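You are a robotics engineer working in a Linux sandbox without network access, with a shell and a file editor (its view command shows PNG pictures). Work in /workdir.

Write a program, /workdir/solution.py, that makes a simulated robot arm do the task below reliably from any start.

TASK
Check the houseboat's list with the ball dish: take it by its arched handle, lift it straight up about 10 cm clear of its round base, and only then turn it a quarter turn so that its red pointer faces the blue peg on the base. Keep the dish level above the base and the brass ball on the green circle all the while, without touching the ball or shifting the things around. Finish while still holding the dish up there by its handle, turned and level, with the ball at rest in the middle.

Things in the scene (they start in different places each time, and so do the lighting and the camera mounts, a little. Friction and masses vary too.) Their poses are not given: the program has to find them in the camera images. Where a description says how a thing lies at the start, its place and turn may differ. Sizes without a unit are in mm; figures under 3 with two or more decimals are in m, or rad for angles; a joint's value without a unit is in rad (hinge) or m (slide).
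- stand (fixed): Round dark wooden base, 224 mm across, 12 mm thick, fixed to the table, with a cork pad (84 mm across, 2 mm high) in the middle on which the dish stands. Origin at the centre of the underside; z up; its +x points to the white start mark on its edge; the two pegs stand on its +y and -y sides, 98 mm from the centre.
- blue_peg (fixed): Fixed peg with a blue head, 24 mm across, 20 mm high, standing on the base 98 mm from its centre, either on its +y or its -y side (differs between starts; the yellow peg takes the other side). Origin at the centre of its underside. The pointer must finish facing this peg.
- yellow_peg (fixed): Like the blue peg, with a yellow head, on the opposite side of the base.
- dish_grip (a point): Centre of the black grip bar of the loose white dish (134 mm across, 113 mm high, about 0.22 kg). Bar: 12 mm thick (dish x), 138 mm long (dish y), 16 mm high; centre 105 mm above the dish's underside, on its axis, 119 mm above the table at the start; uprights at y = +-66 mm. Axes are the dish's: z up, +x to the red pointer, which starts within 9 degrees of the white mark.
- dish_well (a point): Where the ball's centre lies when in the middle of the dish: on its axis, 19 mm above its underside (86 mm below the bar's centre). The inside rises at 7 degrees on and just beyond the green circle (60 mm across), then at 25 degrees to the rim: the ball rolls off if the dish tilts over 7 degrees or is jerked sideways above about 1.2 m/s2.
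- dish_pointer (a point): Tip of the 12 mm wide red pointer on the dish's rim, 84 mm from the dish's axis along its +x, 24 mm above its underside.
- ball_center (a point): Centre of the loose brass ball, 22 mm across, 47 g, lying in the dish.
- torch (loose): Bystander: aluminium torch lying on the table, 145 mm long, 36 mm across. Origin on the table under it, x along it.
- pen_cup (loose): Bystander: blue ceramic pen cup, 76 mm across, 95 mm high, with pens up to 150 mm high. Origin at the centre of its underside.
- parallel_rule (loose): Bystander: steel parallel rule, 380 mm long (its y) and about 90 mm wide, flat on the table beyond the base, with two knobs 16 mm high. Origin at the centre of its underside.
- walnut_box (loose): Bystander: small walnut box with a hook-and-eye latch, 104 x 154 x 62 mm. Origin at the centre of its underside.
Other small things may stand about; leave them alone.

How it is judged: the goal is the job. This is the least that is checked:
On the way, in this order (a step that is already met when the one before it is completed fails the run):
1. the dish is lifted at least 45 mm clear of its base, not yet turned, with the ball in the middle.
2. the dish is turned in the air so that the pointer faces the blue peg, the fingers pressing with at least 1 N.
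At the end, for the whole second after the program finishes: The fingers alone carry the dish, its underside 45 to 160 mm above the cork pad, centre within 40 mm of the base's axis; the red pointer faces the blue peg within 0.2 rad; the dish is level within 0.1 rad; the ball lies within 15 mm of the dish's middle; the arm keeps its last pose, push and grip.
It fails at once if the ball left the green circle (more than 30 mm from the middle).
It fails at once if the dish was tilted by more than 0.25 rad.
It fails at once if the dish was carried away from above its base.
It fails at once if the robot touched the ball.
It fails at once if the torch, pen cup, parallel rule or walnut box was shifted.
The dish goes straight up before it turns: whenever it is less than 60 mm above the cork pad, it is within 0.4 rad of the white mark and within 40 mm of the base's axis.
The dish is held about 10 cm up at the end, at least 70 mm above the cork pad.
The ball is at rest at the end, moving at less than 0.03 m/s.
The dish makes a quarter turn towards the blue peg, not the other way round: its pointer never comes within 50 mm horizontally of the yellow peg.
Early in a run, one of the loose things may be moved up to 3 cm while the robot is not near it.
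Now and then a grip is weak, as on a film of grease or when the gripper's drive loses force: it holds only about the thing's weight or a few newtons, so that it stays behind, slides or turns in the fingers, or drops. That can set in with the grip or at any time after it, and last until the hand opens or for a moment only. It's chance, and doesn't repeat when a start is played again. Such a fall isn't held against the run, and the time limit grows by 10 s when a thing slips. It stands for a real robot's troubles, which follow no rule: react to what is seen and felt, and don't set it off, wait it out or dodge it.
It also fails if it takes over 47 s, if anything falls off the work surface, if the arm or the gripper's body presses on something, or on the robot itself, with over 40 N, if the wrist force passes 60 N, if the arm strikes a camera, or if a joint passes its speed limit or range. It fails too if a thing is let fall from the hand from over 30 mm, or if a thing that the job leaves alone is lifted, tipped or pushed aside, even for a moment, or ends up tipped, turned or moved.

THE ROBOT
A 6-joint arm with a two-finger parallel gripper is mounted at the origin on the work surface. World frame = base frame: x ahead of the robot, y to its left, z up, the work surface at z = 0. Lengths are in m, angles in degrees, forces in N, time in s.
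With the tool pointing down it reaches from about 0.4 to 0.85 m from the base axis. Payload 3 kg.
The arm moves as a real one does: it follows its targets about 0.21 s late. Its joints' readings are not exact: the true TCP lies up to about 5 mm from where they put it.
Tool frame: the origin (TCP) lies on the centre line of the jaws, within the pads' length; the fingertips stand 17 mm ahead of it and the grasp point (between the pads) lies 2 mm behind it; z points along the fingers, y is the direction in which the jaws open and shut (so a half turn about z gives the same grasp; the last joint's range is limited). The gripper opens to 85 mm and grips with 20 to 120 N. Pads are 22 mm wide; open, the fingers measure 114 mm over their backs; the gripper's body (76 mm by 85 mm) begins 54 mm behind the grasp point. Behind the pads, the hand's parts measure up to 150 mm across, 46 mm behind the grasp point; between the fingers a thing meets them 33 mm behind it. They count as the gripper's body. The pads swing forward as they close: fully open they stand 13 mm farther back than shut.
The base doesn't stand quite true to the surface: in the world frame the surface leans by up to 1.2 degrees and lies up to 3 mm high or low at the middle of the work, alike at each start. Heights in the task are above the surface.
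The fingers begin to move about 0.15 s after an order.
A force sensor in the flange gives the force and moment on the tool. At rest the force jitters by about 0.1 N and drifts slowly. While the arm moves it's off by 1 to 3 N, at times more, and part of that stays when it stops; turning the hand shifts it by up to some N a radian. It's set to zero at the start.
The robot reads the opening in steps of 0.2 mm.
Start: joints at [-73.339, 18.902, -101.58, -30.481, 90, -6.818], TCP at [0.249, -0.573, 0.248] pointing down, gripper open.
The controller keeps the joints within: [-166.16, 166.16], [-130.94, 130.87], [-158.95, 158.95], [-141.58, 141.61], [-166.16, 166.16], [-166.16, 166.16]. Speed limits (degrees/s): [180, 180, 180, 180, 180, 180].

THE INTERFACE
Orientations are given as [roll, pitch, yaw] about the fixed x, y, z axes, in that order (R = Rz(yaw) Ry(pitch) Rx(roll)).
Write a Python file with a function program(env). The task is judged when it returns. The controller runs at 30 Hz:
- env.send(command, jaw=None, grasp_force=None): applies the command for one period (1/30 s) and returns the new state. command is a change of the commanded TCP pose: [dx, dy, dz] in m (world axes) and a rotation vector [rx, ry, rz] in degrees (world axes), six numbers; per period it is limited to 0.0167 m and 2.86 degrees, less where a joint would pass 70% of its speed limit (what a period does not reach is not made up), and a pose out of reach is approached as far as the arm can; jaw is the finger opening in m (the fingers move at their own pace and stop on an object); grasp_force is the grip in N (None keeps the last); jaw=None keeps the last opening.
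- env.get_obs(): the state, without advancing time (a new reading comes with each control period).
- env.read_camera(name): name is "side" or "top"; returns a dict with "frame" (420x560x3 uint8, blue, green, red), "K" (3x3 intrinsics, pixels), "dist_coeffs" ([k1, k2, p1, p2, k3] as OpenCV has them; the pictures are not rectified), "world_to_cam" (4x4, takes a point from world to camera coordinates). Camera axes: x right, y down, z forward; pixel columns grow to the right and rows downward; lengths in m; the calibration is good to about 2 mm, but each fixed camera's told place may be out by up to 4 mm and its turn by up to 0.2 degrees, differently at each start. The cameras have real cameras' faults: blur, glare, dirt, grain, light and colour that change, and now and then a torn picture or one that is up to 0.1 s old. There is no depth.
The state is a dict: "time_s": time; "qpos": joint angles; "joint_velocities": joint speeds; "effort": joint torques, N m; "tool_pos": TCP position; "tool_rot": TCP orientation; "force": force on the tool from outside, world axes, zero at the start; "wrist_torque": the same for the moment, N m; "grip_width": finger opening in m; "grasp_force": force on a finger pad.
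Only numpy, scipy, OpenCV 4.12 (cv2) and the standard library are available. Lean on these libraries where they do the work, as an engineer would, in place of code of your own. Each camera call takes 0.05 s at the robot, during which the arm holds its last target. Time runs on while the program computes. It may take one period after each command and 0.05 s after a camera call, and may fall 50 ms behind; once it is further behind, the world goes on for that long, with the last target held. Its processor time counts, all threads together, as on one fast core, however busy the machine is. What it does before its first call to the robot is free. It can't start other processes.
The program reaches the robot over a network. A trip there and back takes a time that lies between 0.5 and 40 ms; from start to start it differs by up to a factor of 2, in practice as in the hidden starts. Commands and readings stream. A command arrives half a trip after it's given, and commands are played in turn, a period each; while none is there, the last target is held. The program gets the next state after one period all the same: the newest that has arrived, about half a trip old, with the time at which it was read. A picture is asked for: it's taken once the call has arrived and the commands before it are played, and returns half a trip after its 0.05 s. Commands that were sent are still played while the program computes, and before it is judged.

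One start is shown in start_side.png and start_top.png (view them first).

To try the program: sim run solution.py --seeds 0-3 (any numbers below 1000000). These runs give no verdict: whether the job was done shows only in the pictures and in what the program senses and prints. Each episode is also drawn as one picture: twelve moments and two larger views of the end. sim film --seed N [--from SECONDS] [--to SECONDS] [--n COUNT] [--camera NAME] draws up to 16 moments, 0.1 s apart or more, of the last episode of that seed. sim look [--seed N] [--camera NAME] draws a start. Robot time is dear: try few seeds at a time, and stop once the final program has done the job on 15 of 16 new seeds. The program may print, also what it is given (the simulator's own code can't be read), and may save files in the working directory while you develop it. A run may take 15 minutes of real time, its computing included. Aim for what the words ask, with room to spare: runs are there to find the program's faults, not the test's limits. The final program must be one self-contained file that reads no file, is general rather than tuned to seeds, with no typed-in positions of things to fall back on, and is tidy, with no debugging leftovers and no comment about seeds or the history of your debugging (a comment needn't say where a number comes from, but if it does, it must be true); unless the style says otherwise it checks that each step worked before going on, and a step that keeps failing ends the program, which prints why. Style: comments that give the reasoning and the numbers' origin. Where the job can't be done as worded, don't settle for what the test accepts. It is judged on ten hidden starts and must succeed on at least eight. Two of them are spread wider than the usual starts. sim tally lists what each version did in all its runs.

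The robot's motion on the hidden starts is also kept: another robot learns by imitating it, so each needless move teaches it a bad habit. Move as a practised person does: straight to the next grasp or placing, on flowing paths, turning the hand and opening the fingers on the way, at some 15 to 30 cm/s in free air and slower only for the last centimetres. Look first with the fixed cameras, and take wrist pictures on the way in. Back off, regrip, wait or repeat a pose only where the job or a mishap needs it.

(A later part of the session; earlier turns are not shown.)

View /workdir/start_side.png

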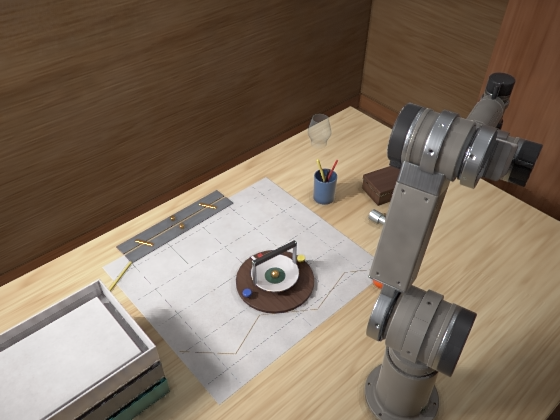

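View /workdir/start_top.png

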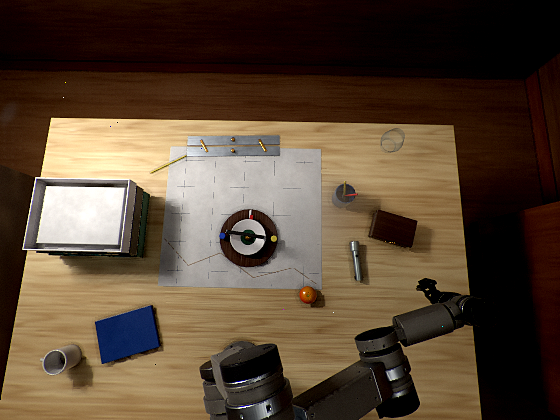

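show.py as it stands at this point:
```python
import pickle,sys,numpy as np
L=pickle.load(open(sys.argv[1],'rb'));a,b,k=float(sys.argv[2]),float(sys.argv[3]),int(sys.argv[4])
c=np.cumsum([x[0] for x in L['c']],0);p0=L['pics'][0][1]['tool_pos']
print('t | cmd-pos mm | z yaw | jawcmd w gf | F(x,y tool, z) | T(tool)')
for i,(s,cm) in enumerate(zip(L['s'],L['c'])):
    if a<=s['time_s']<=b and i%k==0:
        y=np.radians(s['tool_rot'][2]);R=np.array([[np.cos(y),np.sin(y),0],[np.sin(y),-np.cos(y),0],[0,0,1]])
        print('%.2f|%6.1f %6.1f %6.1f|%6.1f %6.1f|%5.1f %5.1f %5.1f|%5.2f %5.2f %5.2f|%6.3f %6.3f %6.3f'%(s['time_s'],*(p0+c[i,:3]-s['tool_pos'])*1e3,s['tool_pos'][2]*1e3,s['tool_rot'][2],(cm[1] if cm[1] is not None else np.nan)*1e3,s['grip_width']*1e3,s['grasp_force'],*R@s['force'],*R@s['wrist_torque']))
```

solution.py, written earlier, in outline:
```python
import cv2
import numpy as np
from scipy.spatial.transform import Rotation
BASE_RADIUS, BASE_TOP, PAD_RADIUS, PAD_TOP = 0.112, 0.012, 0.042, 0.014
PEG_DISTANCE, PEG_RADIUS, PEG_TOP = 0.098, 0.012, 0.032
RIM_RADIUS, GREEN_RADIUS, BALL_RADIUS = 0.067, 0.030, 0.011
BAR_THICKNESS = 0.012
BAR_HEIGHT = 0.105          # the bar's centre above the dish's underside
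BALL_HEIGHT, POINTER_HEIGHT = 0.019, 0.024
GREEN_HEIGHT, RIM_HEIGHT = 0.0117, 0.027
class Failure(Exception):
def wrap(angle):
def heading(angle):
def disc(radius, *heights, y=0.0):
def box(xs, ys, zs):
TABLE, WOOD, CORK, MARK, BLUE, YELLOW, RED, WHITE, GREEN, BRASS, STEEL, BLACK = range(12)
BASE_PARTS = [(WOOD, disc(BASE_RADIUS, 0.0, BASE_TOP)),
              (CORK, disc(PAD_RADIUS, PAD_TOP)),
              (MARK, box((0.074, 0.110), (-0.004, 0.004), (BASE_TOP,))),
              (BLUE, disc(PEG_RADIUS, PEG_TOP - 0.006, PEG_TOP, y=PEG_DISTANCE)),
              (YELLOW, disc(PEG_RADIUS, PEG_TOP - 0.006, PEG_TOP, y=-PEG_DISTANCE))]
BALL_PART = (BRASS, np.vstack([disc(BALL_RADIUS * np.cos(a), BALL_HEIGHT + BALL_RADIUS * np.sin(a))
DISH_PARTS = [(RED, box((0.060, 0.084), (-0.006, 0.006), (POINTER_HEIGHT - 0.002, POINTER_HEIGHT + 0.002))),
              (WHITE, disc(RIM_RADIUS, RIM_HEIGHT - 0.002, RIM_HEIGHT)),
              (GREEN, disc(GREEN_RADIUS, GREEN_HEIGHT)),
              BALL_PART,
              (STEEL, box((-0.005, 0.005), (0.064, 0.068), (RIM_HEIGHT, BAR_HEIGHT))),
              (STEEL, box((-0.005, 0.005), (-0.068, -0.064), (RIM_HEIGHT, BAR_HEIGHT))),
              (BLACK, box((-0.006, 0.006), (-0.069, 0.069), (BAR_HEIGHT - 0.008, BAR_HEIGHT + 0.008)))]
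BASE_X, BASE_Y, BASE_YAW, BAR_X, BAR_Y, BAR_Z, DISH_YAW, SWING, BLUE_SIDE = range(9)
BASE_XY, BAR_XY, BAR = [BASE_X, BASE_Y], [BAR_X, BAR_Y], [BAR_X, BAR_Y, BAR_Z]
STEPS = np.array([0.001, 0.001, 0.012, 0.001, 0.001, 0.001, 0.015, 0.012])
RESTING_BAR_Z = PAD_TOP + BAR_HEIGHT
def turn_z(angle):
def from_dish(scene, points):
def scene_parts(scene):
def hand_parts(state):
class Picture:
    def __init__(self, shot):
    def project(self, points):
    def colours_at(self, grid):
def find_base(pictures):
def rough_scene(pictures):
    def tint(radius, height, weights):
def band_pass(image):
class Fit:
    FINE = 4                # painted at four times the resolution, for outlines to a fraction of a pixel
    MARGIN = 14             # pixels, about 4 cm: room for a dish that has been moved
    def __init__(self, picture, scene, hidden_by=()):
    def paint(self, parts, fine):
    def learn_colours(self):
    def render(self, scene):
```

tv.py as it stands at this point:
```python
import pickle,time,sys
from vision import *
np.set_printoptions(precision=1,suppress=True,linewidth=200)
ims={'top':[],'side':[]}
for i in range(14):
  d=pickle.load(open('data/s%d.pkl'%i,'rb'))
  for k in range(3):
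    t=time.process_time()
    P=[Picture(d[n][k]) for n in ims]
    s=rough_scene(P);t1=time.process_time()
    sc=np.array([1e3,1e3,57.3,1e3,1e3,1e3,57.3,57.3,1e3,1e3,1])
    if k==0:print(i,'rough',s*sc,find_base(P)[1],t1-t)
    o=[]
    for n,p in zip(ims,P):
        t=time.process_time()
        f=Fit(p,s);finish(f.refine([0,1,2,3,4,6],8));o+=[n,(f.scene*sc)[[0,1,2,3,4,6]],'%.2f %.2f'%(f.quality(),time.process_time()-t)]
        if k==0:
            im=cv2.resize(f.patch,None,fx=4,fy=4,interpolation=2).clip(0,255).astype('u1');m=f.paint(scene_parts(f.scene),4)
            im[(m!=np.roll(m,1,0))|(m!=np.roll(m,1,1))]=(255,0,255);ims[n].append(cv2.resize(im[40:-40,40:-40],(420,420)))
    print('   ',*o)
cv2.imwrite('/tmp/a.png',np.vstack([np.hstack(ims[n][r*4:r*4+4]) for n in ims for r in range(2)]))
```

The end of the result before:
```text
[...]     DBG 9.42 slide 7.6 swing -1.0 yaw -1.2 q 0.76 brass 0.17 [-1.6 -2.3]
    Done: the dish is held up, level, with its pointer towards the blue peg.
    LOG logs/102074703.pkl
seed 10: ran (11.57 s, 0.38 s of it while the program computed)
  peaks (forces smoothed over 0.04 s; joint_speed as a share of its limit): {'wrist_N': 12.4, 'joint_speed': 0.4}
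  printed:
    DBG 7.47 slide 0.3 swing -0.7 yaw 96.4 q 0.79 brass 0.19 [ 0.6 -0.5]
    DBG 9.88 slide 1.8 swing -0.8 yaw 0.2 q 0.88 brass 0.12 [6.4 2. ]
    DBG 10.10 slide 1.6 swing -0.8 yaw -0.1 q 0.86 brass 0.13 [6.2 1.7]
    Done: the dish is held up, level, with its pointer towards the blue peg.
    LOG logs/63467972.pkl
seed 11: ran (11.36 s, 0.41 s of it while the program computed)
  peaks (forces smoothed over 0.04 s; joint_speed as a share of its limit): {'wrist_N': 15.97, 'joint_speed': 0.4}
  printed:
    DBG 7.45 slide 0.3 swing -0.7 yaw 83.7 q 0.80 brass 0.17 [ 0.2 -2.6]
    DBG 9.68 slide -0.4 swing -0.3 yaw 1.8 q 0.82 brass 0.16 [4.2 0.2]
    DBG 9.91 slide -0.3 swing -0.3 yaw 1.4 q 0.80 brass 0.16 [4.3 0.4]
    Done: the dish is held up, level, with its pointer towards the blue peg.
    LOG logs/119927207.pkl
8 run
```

```bash
cd /workdir; python3 show.py logs/119927207.pkl 4.6 6.5 1; python3 show.py logs/61151096.pkl 5.0 6.6 1; cat > crops.py <<'E'
import pickle,sys
from solution import *
rows=[]
for fn in sys.argv[1:]:
    L=pickle.load(open(fn,'rb'));P=[x for x in L['pics'] if x[0]=='side'];p=P[-1][1]['tool_pos']*[1,1,0]+[0,0,.11];r=[]
    for n,o,c in [P[i] for i in (0,1,2,3,-1)]:
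        u,v=Picture(c).project(p[None])[0].astype(int);im=cv2.resize(c['frame'][v-60:v+65,u-55:u+55],(330,375),interpolation=2);cv2.putText(im,'%.1f'%o['time_s'],(3,20),0,.7,(0,0,255),2);r.append(im)
    rows.append(np.hstack(r))
cv2.imwrite('/tmp/a.png',np.vstack(rows))
E
python3 crops.py logs/61151096.pkl logs/102074703.pkl logs/57736818.pkl logs/63467972.pkl
```

View /tmp/a.png

```text
t | cmd-pos mm | z yaw | jawcmd w gf | F(x,y tool, z) | T(tool)
4.62|  -0.2   -0.1   -1.0| 118.2   29.4| 26.4  30.1   0.0| 3.42 -0.71  0.71| 0.002 -0.000 -0.010
4.66|  -0.2   -0.2   -0.9| 118.2   29.4| 25.6  29.2   0.0| 3.81 -0.25  0.78|-0.003 -0.002 -0.016
4.69|  -0.2   -0.1   -0.8| 118.1   29.4| 24.8  28.6   0.0| 3.65 -0.39  0.54| 0.000  0.002 -0.020
4.72|  -0.2   -0.2   -0.8| 118.0   29.4| 24.0  27.7   0.0| 3.89 -0.03  0.31| 0.000 -0.005 -0.009
4.76|  -0.2   -0.2   -0.7| 118.0   29.4| 23.2  26.9   0.0| 4.06 -0.26  0.77|-0.007  0.007 -0.004
4.79|  -0.2   -0.2   -0.7| 118.0   29.4| 22.4  26.1   0.0| 4.21 -0.20  1.04|-0.004  0.001 -0.012
4.83|  -0.1   -0.2   -0.7| 117.9   29.4| 21.6  25.2   0.0| 4.22 -0.36  0.47| 0.001 -0.006 -0.010
4.86|  -0.1   -0.1   -0.6| 117.9   29.4| 20.8  24.5   0.0| 3.99 -0.24  0.74|-0.003 -0.007 -0.013
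4.89|  -0.1   -0.2   -0.6| 117.9   29.4| 20.0  23.7   0.0| 3.96 -0.08  0.69| 0.002 -0.001 -0.018
4.92|  -0.1   -0.2   -0.6| 117.8   29.4| 19.2  22.9   0.0| 3.89 -0.21  0.62| 0.003 -0.006 -0.012
4.96|  -0.1   -0.1   -0.6| 117.8   29.4| 18.4  22.0   0.5| 3.94  1.24  1.42|-0.215 -0.013 -0.019
4.99|   0.3   -0.8   -0.6| 117.9   29.4| 18.4  21.4   0.2| 3.94  0.24  0.66|-0.089  0.003 -0.010
5.03|   1.5   -2.9   -0.7| 117.9   29.4| 18.4  20.5   0.4| 3.89  0.84  1.17|-0.180 -0.024 -0.015
5.06|   1.9   -3.6   -0.6| 117.9   29.4| 18.4  19.7   0.2| 3.68  0.26  0.68|-0.097 -0.036 -0.008
5.09|   1.9   -3.6   -0.6| 117.9   29.4| 18.4  18.9   0.4| 3.29  0.48  1.24|-0.169 -0.038 -0.013
5.12|   1.9   -3.6   -0.4| 117.6   29.4| 18.4  18.5   0.1| 3.87 -0.85  1.18|-0.021 -0.005 -0.009
5.16|   2.1   -3.6    0.1| 117.2   29.5| 18.4  18.4   0.4| 4.17  0.51  1.17|-0.168  0.022 -0.012
5.19|   2.1   -3.6    0.4| 116.8   29.5| 18.4  18.4   0.5| 4.23  0.58  1.46|-0.177  0.036 -0.020
5.22|   2.2   -3.5    0.7| 116.6   29.6| 18.4  18.4   0.5| 4.04  0.96  1.12|-0.203  0.025 -0.021
5.26|   2.3   -3.5    0.9| 116.4   29.6| 18.4  18.4   0.5| 3.76  1.11  1.66|-0.203  0.037 -0.019
5.29|   2.3   -3.5    1.1| 116.2   29.6| 18.4  18.4   0.4| 4.33  0.40  0.96|-0.148  0.045 -0.012
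5.33|   2.3   -3.5    1.2| 116.0   29.6| 17.6  18.4   0.4| 3.58  0.31  0.93|-0.148  0.019 -0.008
5.36|   2.4   -3.4    1.3| 116.0   29.6| 16.8  18.4   0.0| 2.97 -0.83 -0.30| 0.032 -0.055 -0.009
5.39|   2.0   -3.0    1.1| 116.2   29.6| 16.0  18.4   0.0| 3.85 -1.20  0.59| 0.010 -0.004 -0.006
5.42|   1.5   -2.5    0.7| 116.6   29.6| 15.2  18.4   0.0| 3.69 -0.24  0.90|-0.003 -0.000 -0.004
5.46|   1.1   -2.1    0.3| 116.9   29.6| 14.4  18.0   0.0| 3.32 -0.41 -0.03| 0.001  0.008 -0.005
5.49|   0.8   -1.7    0.1| 117.2   29.5| 13.6  17.4   0.0| 3.76 -0.43  0.02|-0.006  0.002 -0.001
5.53|   0.5   -1.4   -0.2| 117.4   29.5| 12.8  16.5   0.0| 3.76 -0.42  0.16| 0.004 -0.004  0.001
5.56|   0.3   -1.1   -0.4| 117.6   29.5| 12.0  15.7   0.0| 3.58 -0.48  0.28|-0.001 -0.006  0.007
5.59|   0.1   -0.9   -0.5| 117.8   29.5| 11.2  14.9   0.0| 3.20 -0.67 -0.06|-0.001 -0.011 -0.014
5.62|  -0.0   -0.6   -0.7| 117.9   29.4| 10.4  14.0   0.0| 3.39 -0.65  0.26|-0.011 -0.010 -0.009
5.66|  -0.2   -0.5   -0.8| 118.0   29.4|  9.6  13.4   0.2| 3.80 -1.22  0.26| 0.094 -0.005 -0.010
5.69|  -0.3   -0.3   -0.9| 118.1   29.4|  8.8  12.5   0.4| 3.74 -1.18  0.55| 0.135 -0.005 -0.007
5.72|  -0.3   -0.2   -0.8| 118.1   29.4|  8.0  11.9  11.5| 3.13 -2.39  6.41| 0.249 -0.033  0.003
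5.76|  -0.4   -0.2   -0.9| 118.2   29.4|  0.0  11.7  19.5| 3.71 -0.91  4.18| 0.084 -0.012 -0.001
5.79|  -0.4   -0.1   -1.0| 118.2   29.4|  0.0  11.7  19.6| 3.50 -1.60  5.11| 0.172 -0.004  0.004
5.83|  -0.4   -0.0   -1.0| 118.2   29.4|  0.0  11.7  19.7| 3.68 -1.95  5.74| 0.229  0.004  0.006
5.92|  -0.5   -0.0   -0.9| 118.2   29.4|  0.0  11.7  19.6| 3.77 -1.82  5.84| 0.269  0.016 -0.008
5.95|  -0.4   -0.0   -0.8| 118.2   29.4|  0.0  11.7  19.6| 3.85 -2.08  5.75| 0.274  0.012  0.001
5.98|  -0.5    0.0   -0.5| 118.2   29.4|  0.0  11.7  19.6| 3.64 -2.48  5.86| 0.280  0.015  0.002
6.02|  -0.4    0.0   -0.0| 118.2   29.4|  0.0  11.7  19.6| 3.78 -1.98  5.64| 0.276  0.022  0.007
6.05|  -0.5   -0.0    0.8| 118.2   29.4|  0.0  11.7  19.6| 3.90 -2.20  5.85| 0.270  0.014  0.005
6.08|  -0.5    0.0    1.9| 118.2   29.4|  0.0  11.7  19.5| 3.54 -2.07  5.41| 0.255  0.011  0.002
6.12|  -0.5    0.0    3.4| 118.2   29.4|  0.0  11.7  19.8| 3.45 -2.28  7.33| 0.315  0.013  0.006
6.15|  -0.5   -0.0    5.3| 118.1   29.4|  0.0  11.7  20.4| 3.81 -3.37 11.59| 0.433  0.016  0.006
6.18|  -0.4   -0.1    7.6| 118.1   29.4|  0.0  11.7  20.8| 3.15 -3.55 13.58| 0.457 -0.059  0.008
6.22|  -0.5   -0.3   10.2| 118.0   29.4|  0.0  11.7  21.7| 2.63 -5.12 19.48| 0.645 -0.170  0.009
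6.25|  -0.3   -0.2   13.2| 118.1   29.4|  0.0  11.7  21.9| 4.67 -1.85  9.34| 0.075  0.191  0.018
6.28|   0.2   -0.3   16.4| 118.2   29.4|  0.0  11.5  27.8| 4.87  0.42  1.94|-0.372  0.372  0.026
6.32|   0.9   -0.4   19.7| 118.6   29.4|  0.0  11.4  32.4| 3.81 -0.02 -2.28|-0.113  0.089 -0.006
6.35|   1.5   -0.4   22.6| 119.5   29.4|  0.0  11.4  38.1| 3.01  0.32 -4.54|-0.031 -0.032 -0.011
6.38|   1.7   -0.5   24.8| 121.6   29.4|  0.0  11.2  42.4| 2.93 -0.33 -4.27| 0.016 -0.074 -0.010
6.42|   1.6   -0.4   26.2| 124.6   29.4|  0.0  11.2  47.4| 4.17 -1.01 -4.36| 0.007 -0.016 -0.007
6.45|   1.3   -0.4   27.3| 128.1   29.4|  0.0  11.0  48.8| 2.77 -0.54 -3.47|-0.017 -0.007 -0.002
6.48|   1.0   -0.4   28.1| 132.0   29.4|  0.0  11.0  48.9| 3.21 -1.44 -4.04|-0.030 -0.001 -0.005
t | cmd-pos mm | z yaw | jawcmd w gf | F(x,y tool, z) | T(tool)
5.01|  -0.1   -0.1   -0.7| 116.6   58.4| 20.0  23.7   0.0|-3.05 -4.91  0.84| 0.123 -0.045  0.073
5.04|  -0.1   -0.1   -0.6| 116.6   58.4| 19.2  22.9   0.0|-2.72 -4.68  0.82| 0.115 -0.055  0.074
5.08|  -0.1   -0.1   -0.6| 116.6   58.4| 18.4  22.0   0.0|-2.52 -4.84  0.91| 0.118 -0.049  0.070
5.11|  -0.1   -0.1   -0.6| 116.6   58.4| 17.6  21.4   0.0|-2.78 -4.62  0.68| 0.117 -0.050  0.075
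5.14|  -0.1   -0.1   -0.6| 116.6   58.4| 16.8  20.5   0.5|-2.90 -3.58  1.67|-0.102 -0.056  0.075
5.17|   0.5   -0.5   -0.6| 116.6   58.4| 16.8  19.7   0.3|-2.85 -3.96  1.16|-0.009 -0.014  0.076
5.21|   2.1   -1.5   -0.7| 116.6   58.4| 16.8  18.9   0.4|-3.03 -3.70  1.45|-0.050 -0.070  0.062
5.24|   2.7   -1.8   -0.6| 116.6   58.4| 16.8  18.0   0.3|-2.95 -4.27  1.02|-0.012 -0.071  0.081
5.28|   2.7   -1.9   -0.6| 116.6   58.4| 16.8  17.4   0.4|-3.02 -3.56  2.35|-0.058 -0.064  0.079
5.31|   2.8   -1.8   -0.2| 116.2   58.4| 16.8  16.9   0.5|-3.08 -3.59  1.46|-0.105 -0.019  0.077
5.34|   2.9   -1.8    0.3| 115.7   58.4| 16.8  16.9   0.5|-3.22 -2.96  1.42|-0.110 -0.029  0.074
5.38|   3.1   -1.8    0.8| 115.2   58.4| 16.8  16.9   0.6|-3.33 -3.40  1.51|-0.125 -0.033  0.079
5.41|   3.1   -1.8    1.1| 114.8   58.5| 16.8  16.9   0.6|-2.60 -3.17  1.37|-0.138 -0.022  0.064
5.44|   3.2   -1.8    1.5| 114.5   58.5| 16.8  16.9   0.2|-3.15 -4.62  0.28| 0.058 -0.074  0.078
5.47|   2.9   -1.7    1.4| 114.6   58.5| 16.8  16.9   0.0|-2.49 -4.96 -0.05| 0.116 -0.055  0.077
5.51|   2.4   -1.7    1.0| 114.9   58.5| 16.0  16.9   0.0|-2.76 -5.20  0.62| 0.117 -0.054  0.075
5.54|   1.8   -1.7    0.7| 115.3   58.5| 15.2  16.9   0.0|-2.78 -5.25  0.01| 0.109 -0.056  0.084
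5.58|   1.3   -1.7    0.3| 115.7   58.5| 14.4  16.9   0.0|-3.00 -5.45 -0.06| 0.123 -0.066  0.080
5.61|   0.9   -1.6   -0.0| 116.0   58.5| 13.6  16.9   0.0|-3.24 -5.18 -0.77| 0.108 -0.065  0.083
5.64|   0.6   -1.6   -0.3| 116.3   58.5| 12.8  16.5   0.0|-3.28 -4.69 -0.40| 0.110 -0.069  0.078
5.67|   0.3   -1.6   -0.6| 116.5   58.5| 12.0  15.7   0.0|-3.26 -4.63 -0.16| 0.102 -0.068  0.077
5.71|   0.3   -1.6   -0.5| 116.5   58.5| 11.2  14.9   0.0|-3.03 -4.59  0.01| 0.104 -0.061  0.069
5.74|   0.3   -1.6   -0.5| 116.4   58.6| 10.4  14.0   0.0|-3.24 -4.64  0.15| 0.116 -0.056  0.073
5.78|   0.3   -1.6   -0.5| 116.4   58.6|  9.6  13.4   0.0|-2.78 -4.99  0.40| 0.120 -0.063  0.076
5.81|   0.2   -1.6   -0.5| 116.5   58.6|  8.8  12.5   0.2|-3.18 -5.31  0.44| 0.196 -0.057  0.067
5.84|   0.2   -1.6   -0.6| 116.5   58.6|  8.0  11.9  11.7|-3.65 -5.90  3.62| 0.186 -0.115  0.063
5.88|   0.1   -1.6   -0.6| 116.6   58.6|  0.0  11.7  19.5|-3.10 -4.63 -0.15|-0.038 -0.123  0.064
5.91|   0.0   -1.5   -0.6| 116.6   58.6|  0.0  11.7  19.7|-3.08 -5.60  1.90| 0.119 -0.044  0.062
5.94|  -0.0   -1.2   -0.7| 116.7   58.5|  0.0  11.7  19.6|-2.57 -6.27  1.82| 0.265  0.117  0.090
6.04|  -0.1   -0.6   -0.7| 116.7   58.5|  0.0  11.7  19.5|-1.90 -5.59  1.97| 0.212  0.179  0.098
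6.08|  -0.1   -0.4   -0.6| 116.7   58.5|  0.0  11.7  19.6|-2.11 -5.77  1.68| 0.195  0.193  0.097
6.11|  -0.2   -0.3   -0.3| 116.7   58.4|  0.0  11.7  19.6|-1.93 -5.75  2.05| 0.204  0.201  0.104
6.14|  -0.2   -0.2    0.2| 116.7   58.4|  0.0  11.7  19.6|-2.14 -6.22  2.15| 0.225  0.209  0.103
6.17|  -0.2   -0.1    1.0| 116.7   58.4|  0.0  11.7  19.7|-1.67 -6.31  2.40| 0.232  0.230  0.099
6.21|  -0.2   -0.1    2.1| 116.7   58.4|  0.0  11.7  19.8|-1.54 -6.59  3.41| 0.280  0.266  0.105
6.24|  -0.2   -0.0    3.6| 116.7   58.4|  0.0  11.7  20.0|-1.35 -6.80  5.27| 0.352  0.307  0.108
6.28|  -0.2   -0.1    5.5| 116.7   58.4|  0.0  11.7  20.4|-0.92 -7.29  7.87| 0.425  0.345  0.108
6.31|  -0.2   -0.2    7.8| 116.6   58.4|  0.0  11.7  20.9|-0.84 -8.15 10.52| 0.505  0.346  0.099
6.34|  -0.2   -0.2   10.5| 116.6   58.4|  0.0  11.7  21.5|-0.80 -8.84 15.35| 0.652  0.378  0.104
6.38|  -0.1   -0.1   13.4| 116.6   58.4|  0.0  11.7  21.9|-1.02 -6.38  8.86| 0.207  0.407  0.106
6.41|   0.4   -0.1   16.7| 116.7   58.4|  0.0  11.5  28.0|-2.49 -3.83  1.22|-0.247  0.163  0.106
6.44|   1.1   -0.1   20.0| 117.0   58.4|  0.0  11.4  32.2|-2.49 -4.39 -2.36|-0.035 -0.007  0.082
6.47|   1.7   -0.1   22.8| 118.1   58.4|  0.0  11.4  38.2|-3.02 -5.05 -3.78| 0.087 -0.087  0.063
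6.51|   1.9   -0.2   24.9| 120.2   58.4|  0.0  11.2  42.3|-3.60 -5.38 -4.23| 0.113 -0.105  0.077
6.54|   1.7   -0.1   26.3| 123.2   58.4|  0.0  11.2  47.3|-2.59 -4.99 -4.54| 0.109 -0.057  0.075
6.58|   1.3   -0.1   27.3| 126.8   58.4|  0.0  11.2  48.8|-3.31 -4.66 -3.52| 0.084 -0.058  0.076
```

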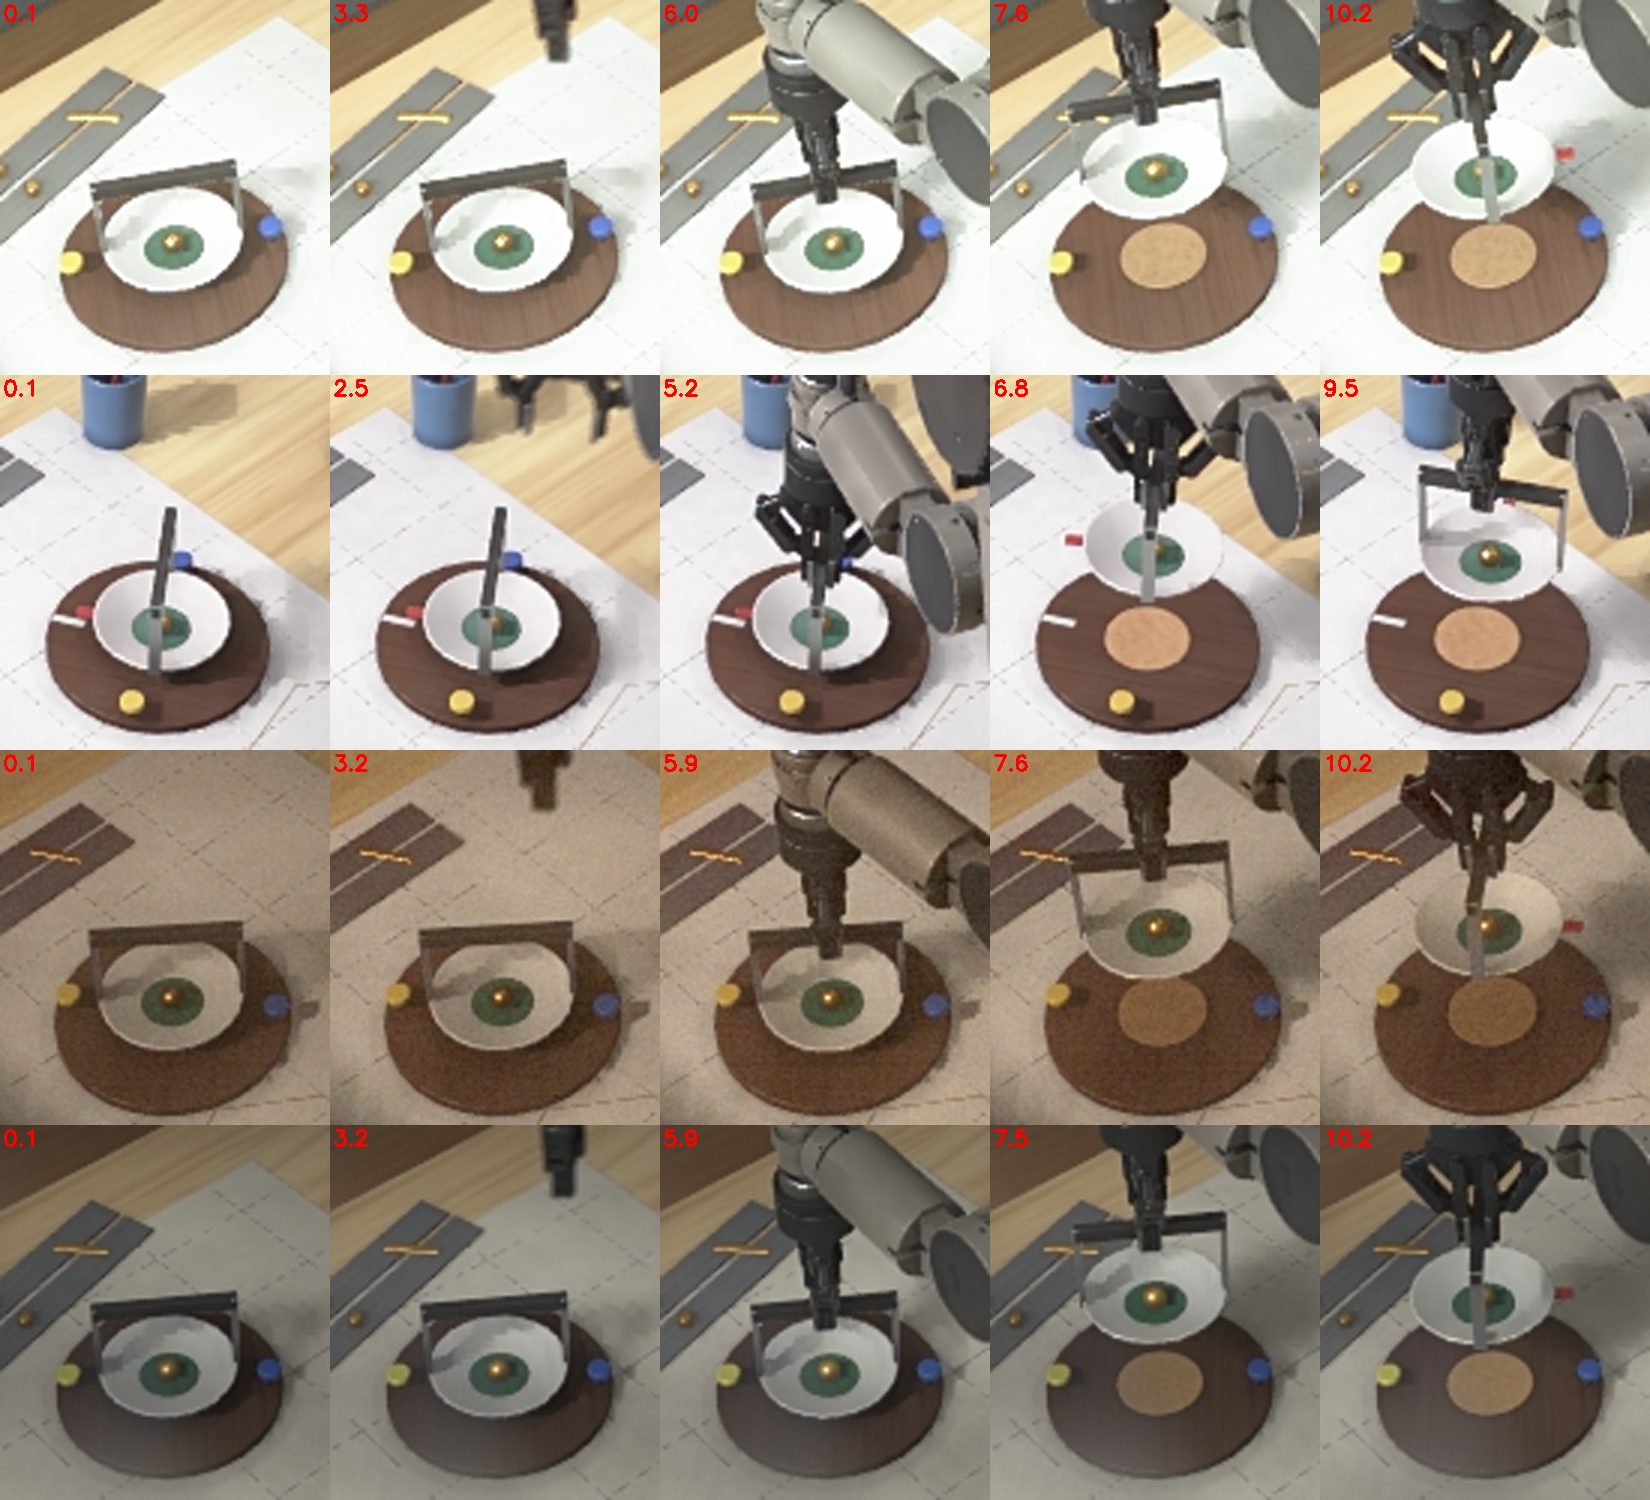

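```bash
cd /workdir; cat > wr.py <<'E'
import pickle
from solution import *
from scipy.optimize import least_squares
D=[('102074703',2,308,205),('102074703',3,300,135),('61151096',2,312,165),('63467972',2,315,160),('57736818',2,322,160)]
obs=[]
for fn,i,a,b in D:
    L=pickle.load(open('logs/%s.pkl'%fn,'rb'));P=[x for x in L['pics'] if x[0]=='side'];p=P[-1][1]['tool_pos']*[1,1,0]+[0,0,.11]
    n,o,c=P[i];pic=Picture(c);u,v=pic.project(p[None])[0].astype(int);obs.append((pic,o,np.array([u-55+a/3,v-60+b/3])))
def f(x): return np.concatenate([pic.project((o['tool_pos']+turn_z(np.radians(o['qpos'][0]))@x)[None])[0]-uv for pic,o,uv in obs])
r=least_squares(f,[-.2,0.05,.25],diff_step=1e-3);print(r.x,r.fun)
ims=[]
for pic,o,uv in obs[:4]:
    im=pic.frame.astype('u1');R=turn_z(np.radians(o['qpos'][0]))
    for b in (box(r.x[0]+np.array([-.055,.055]),(-0.06,r.x[1]),r.x[2]+np.array([-.055,.055])),):
        cv2.polylines(im,[cv2.convexHull(pic.project(b@R.T+o['tool_pos']).astype(np.int32))],True,(255,0,255))
    ims.append(cv2.resize(im[70:330,190:450],None,fx=2,fy=2))
cv2.imwrite('/tmp/a.png',np.vstack([np.hstack(ims[:2]),np.hstack(ims[2:])]))
E
python3 wr.py
```

View /tmp/a.png

```text
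[-0.1067129  -0.08935076  0.03714309] [-1.77393595 -0.10809835  4.64709473 -4.33059692 -0.56082153 -0.69789124
 -0.92221069  4.43984477 -0.66389974  1.5386912 ]
```

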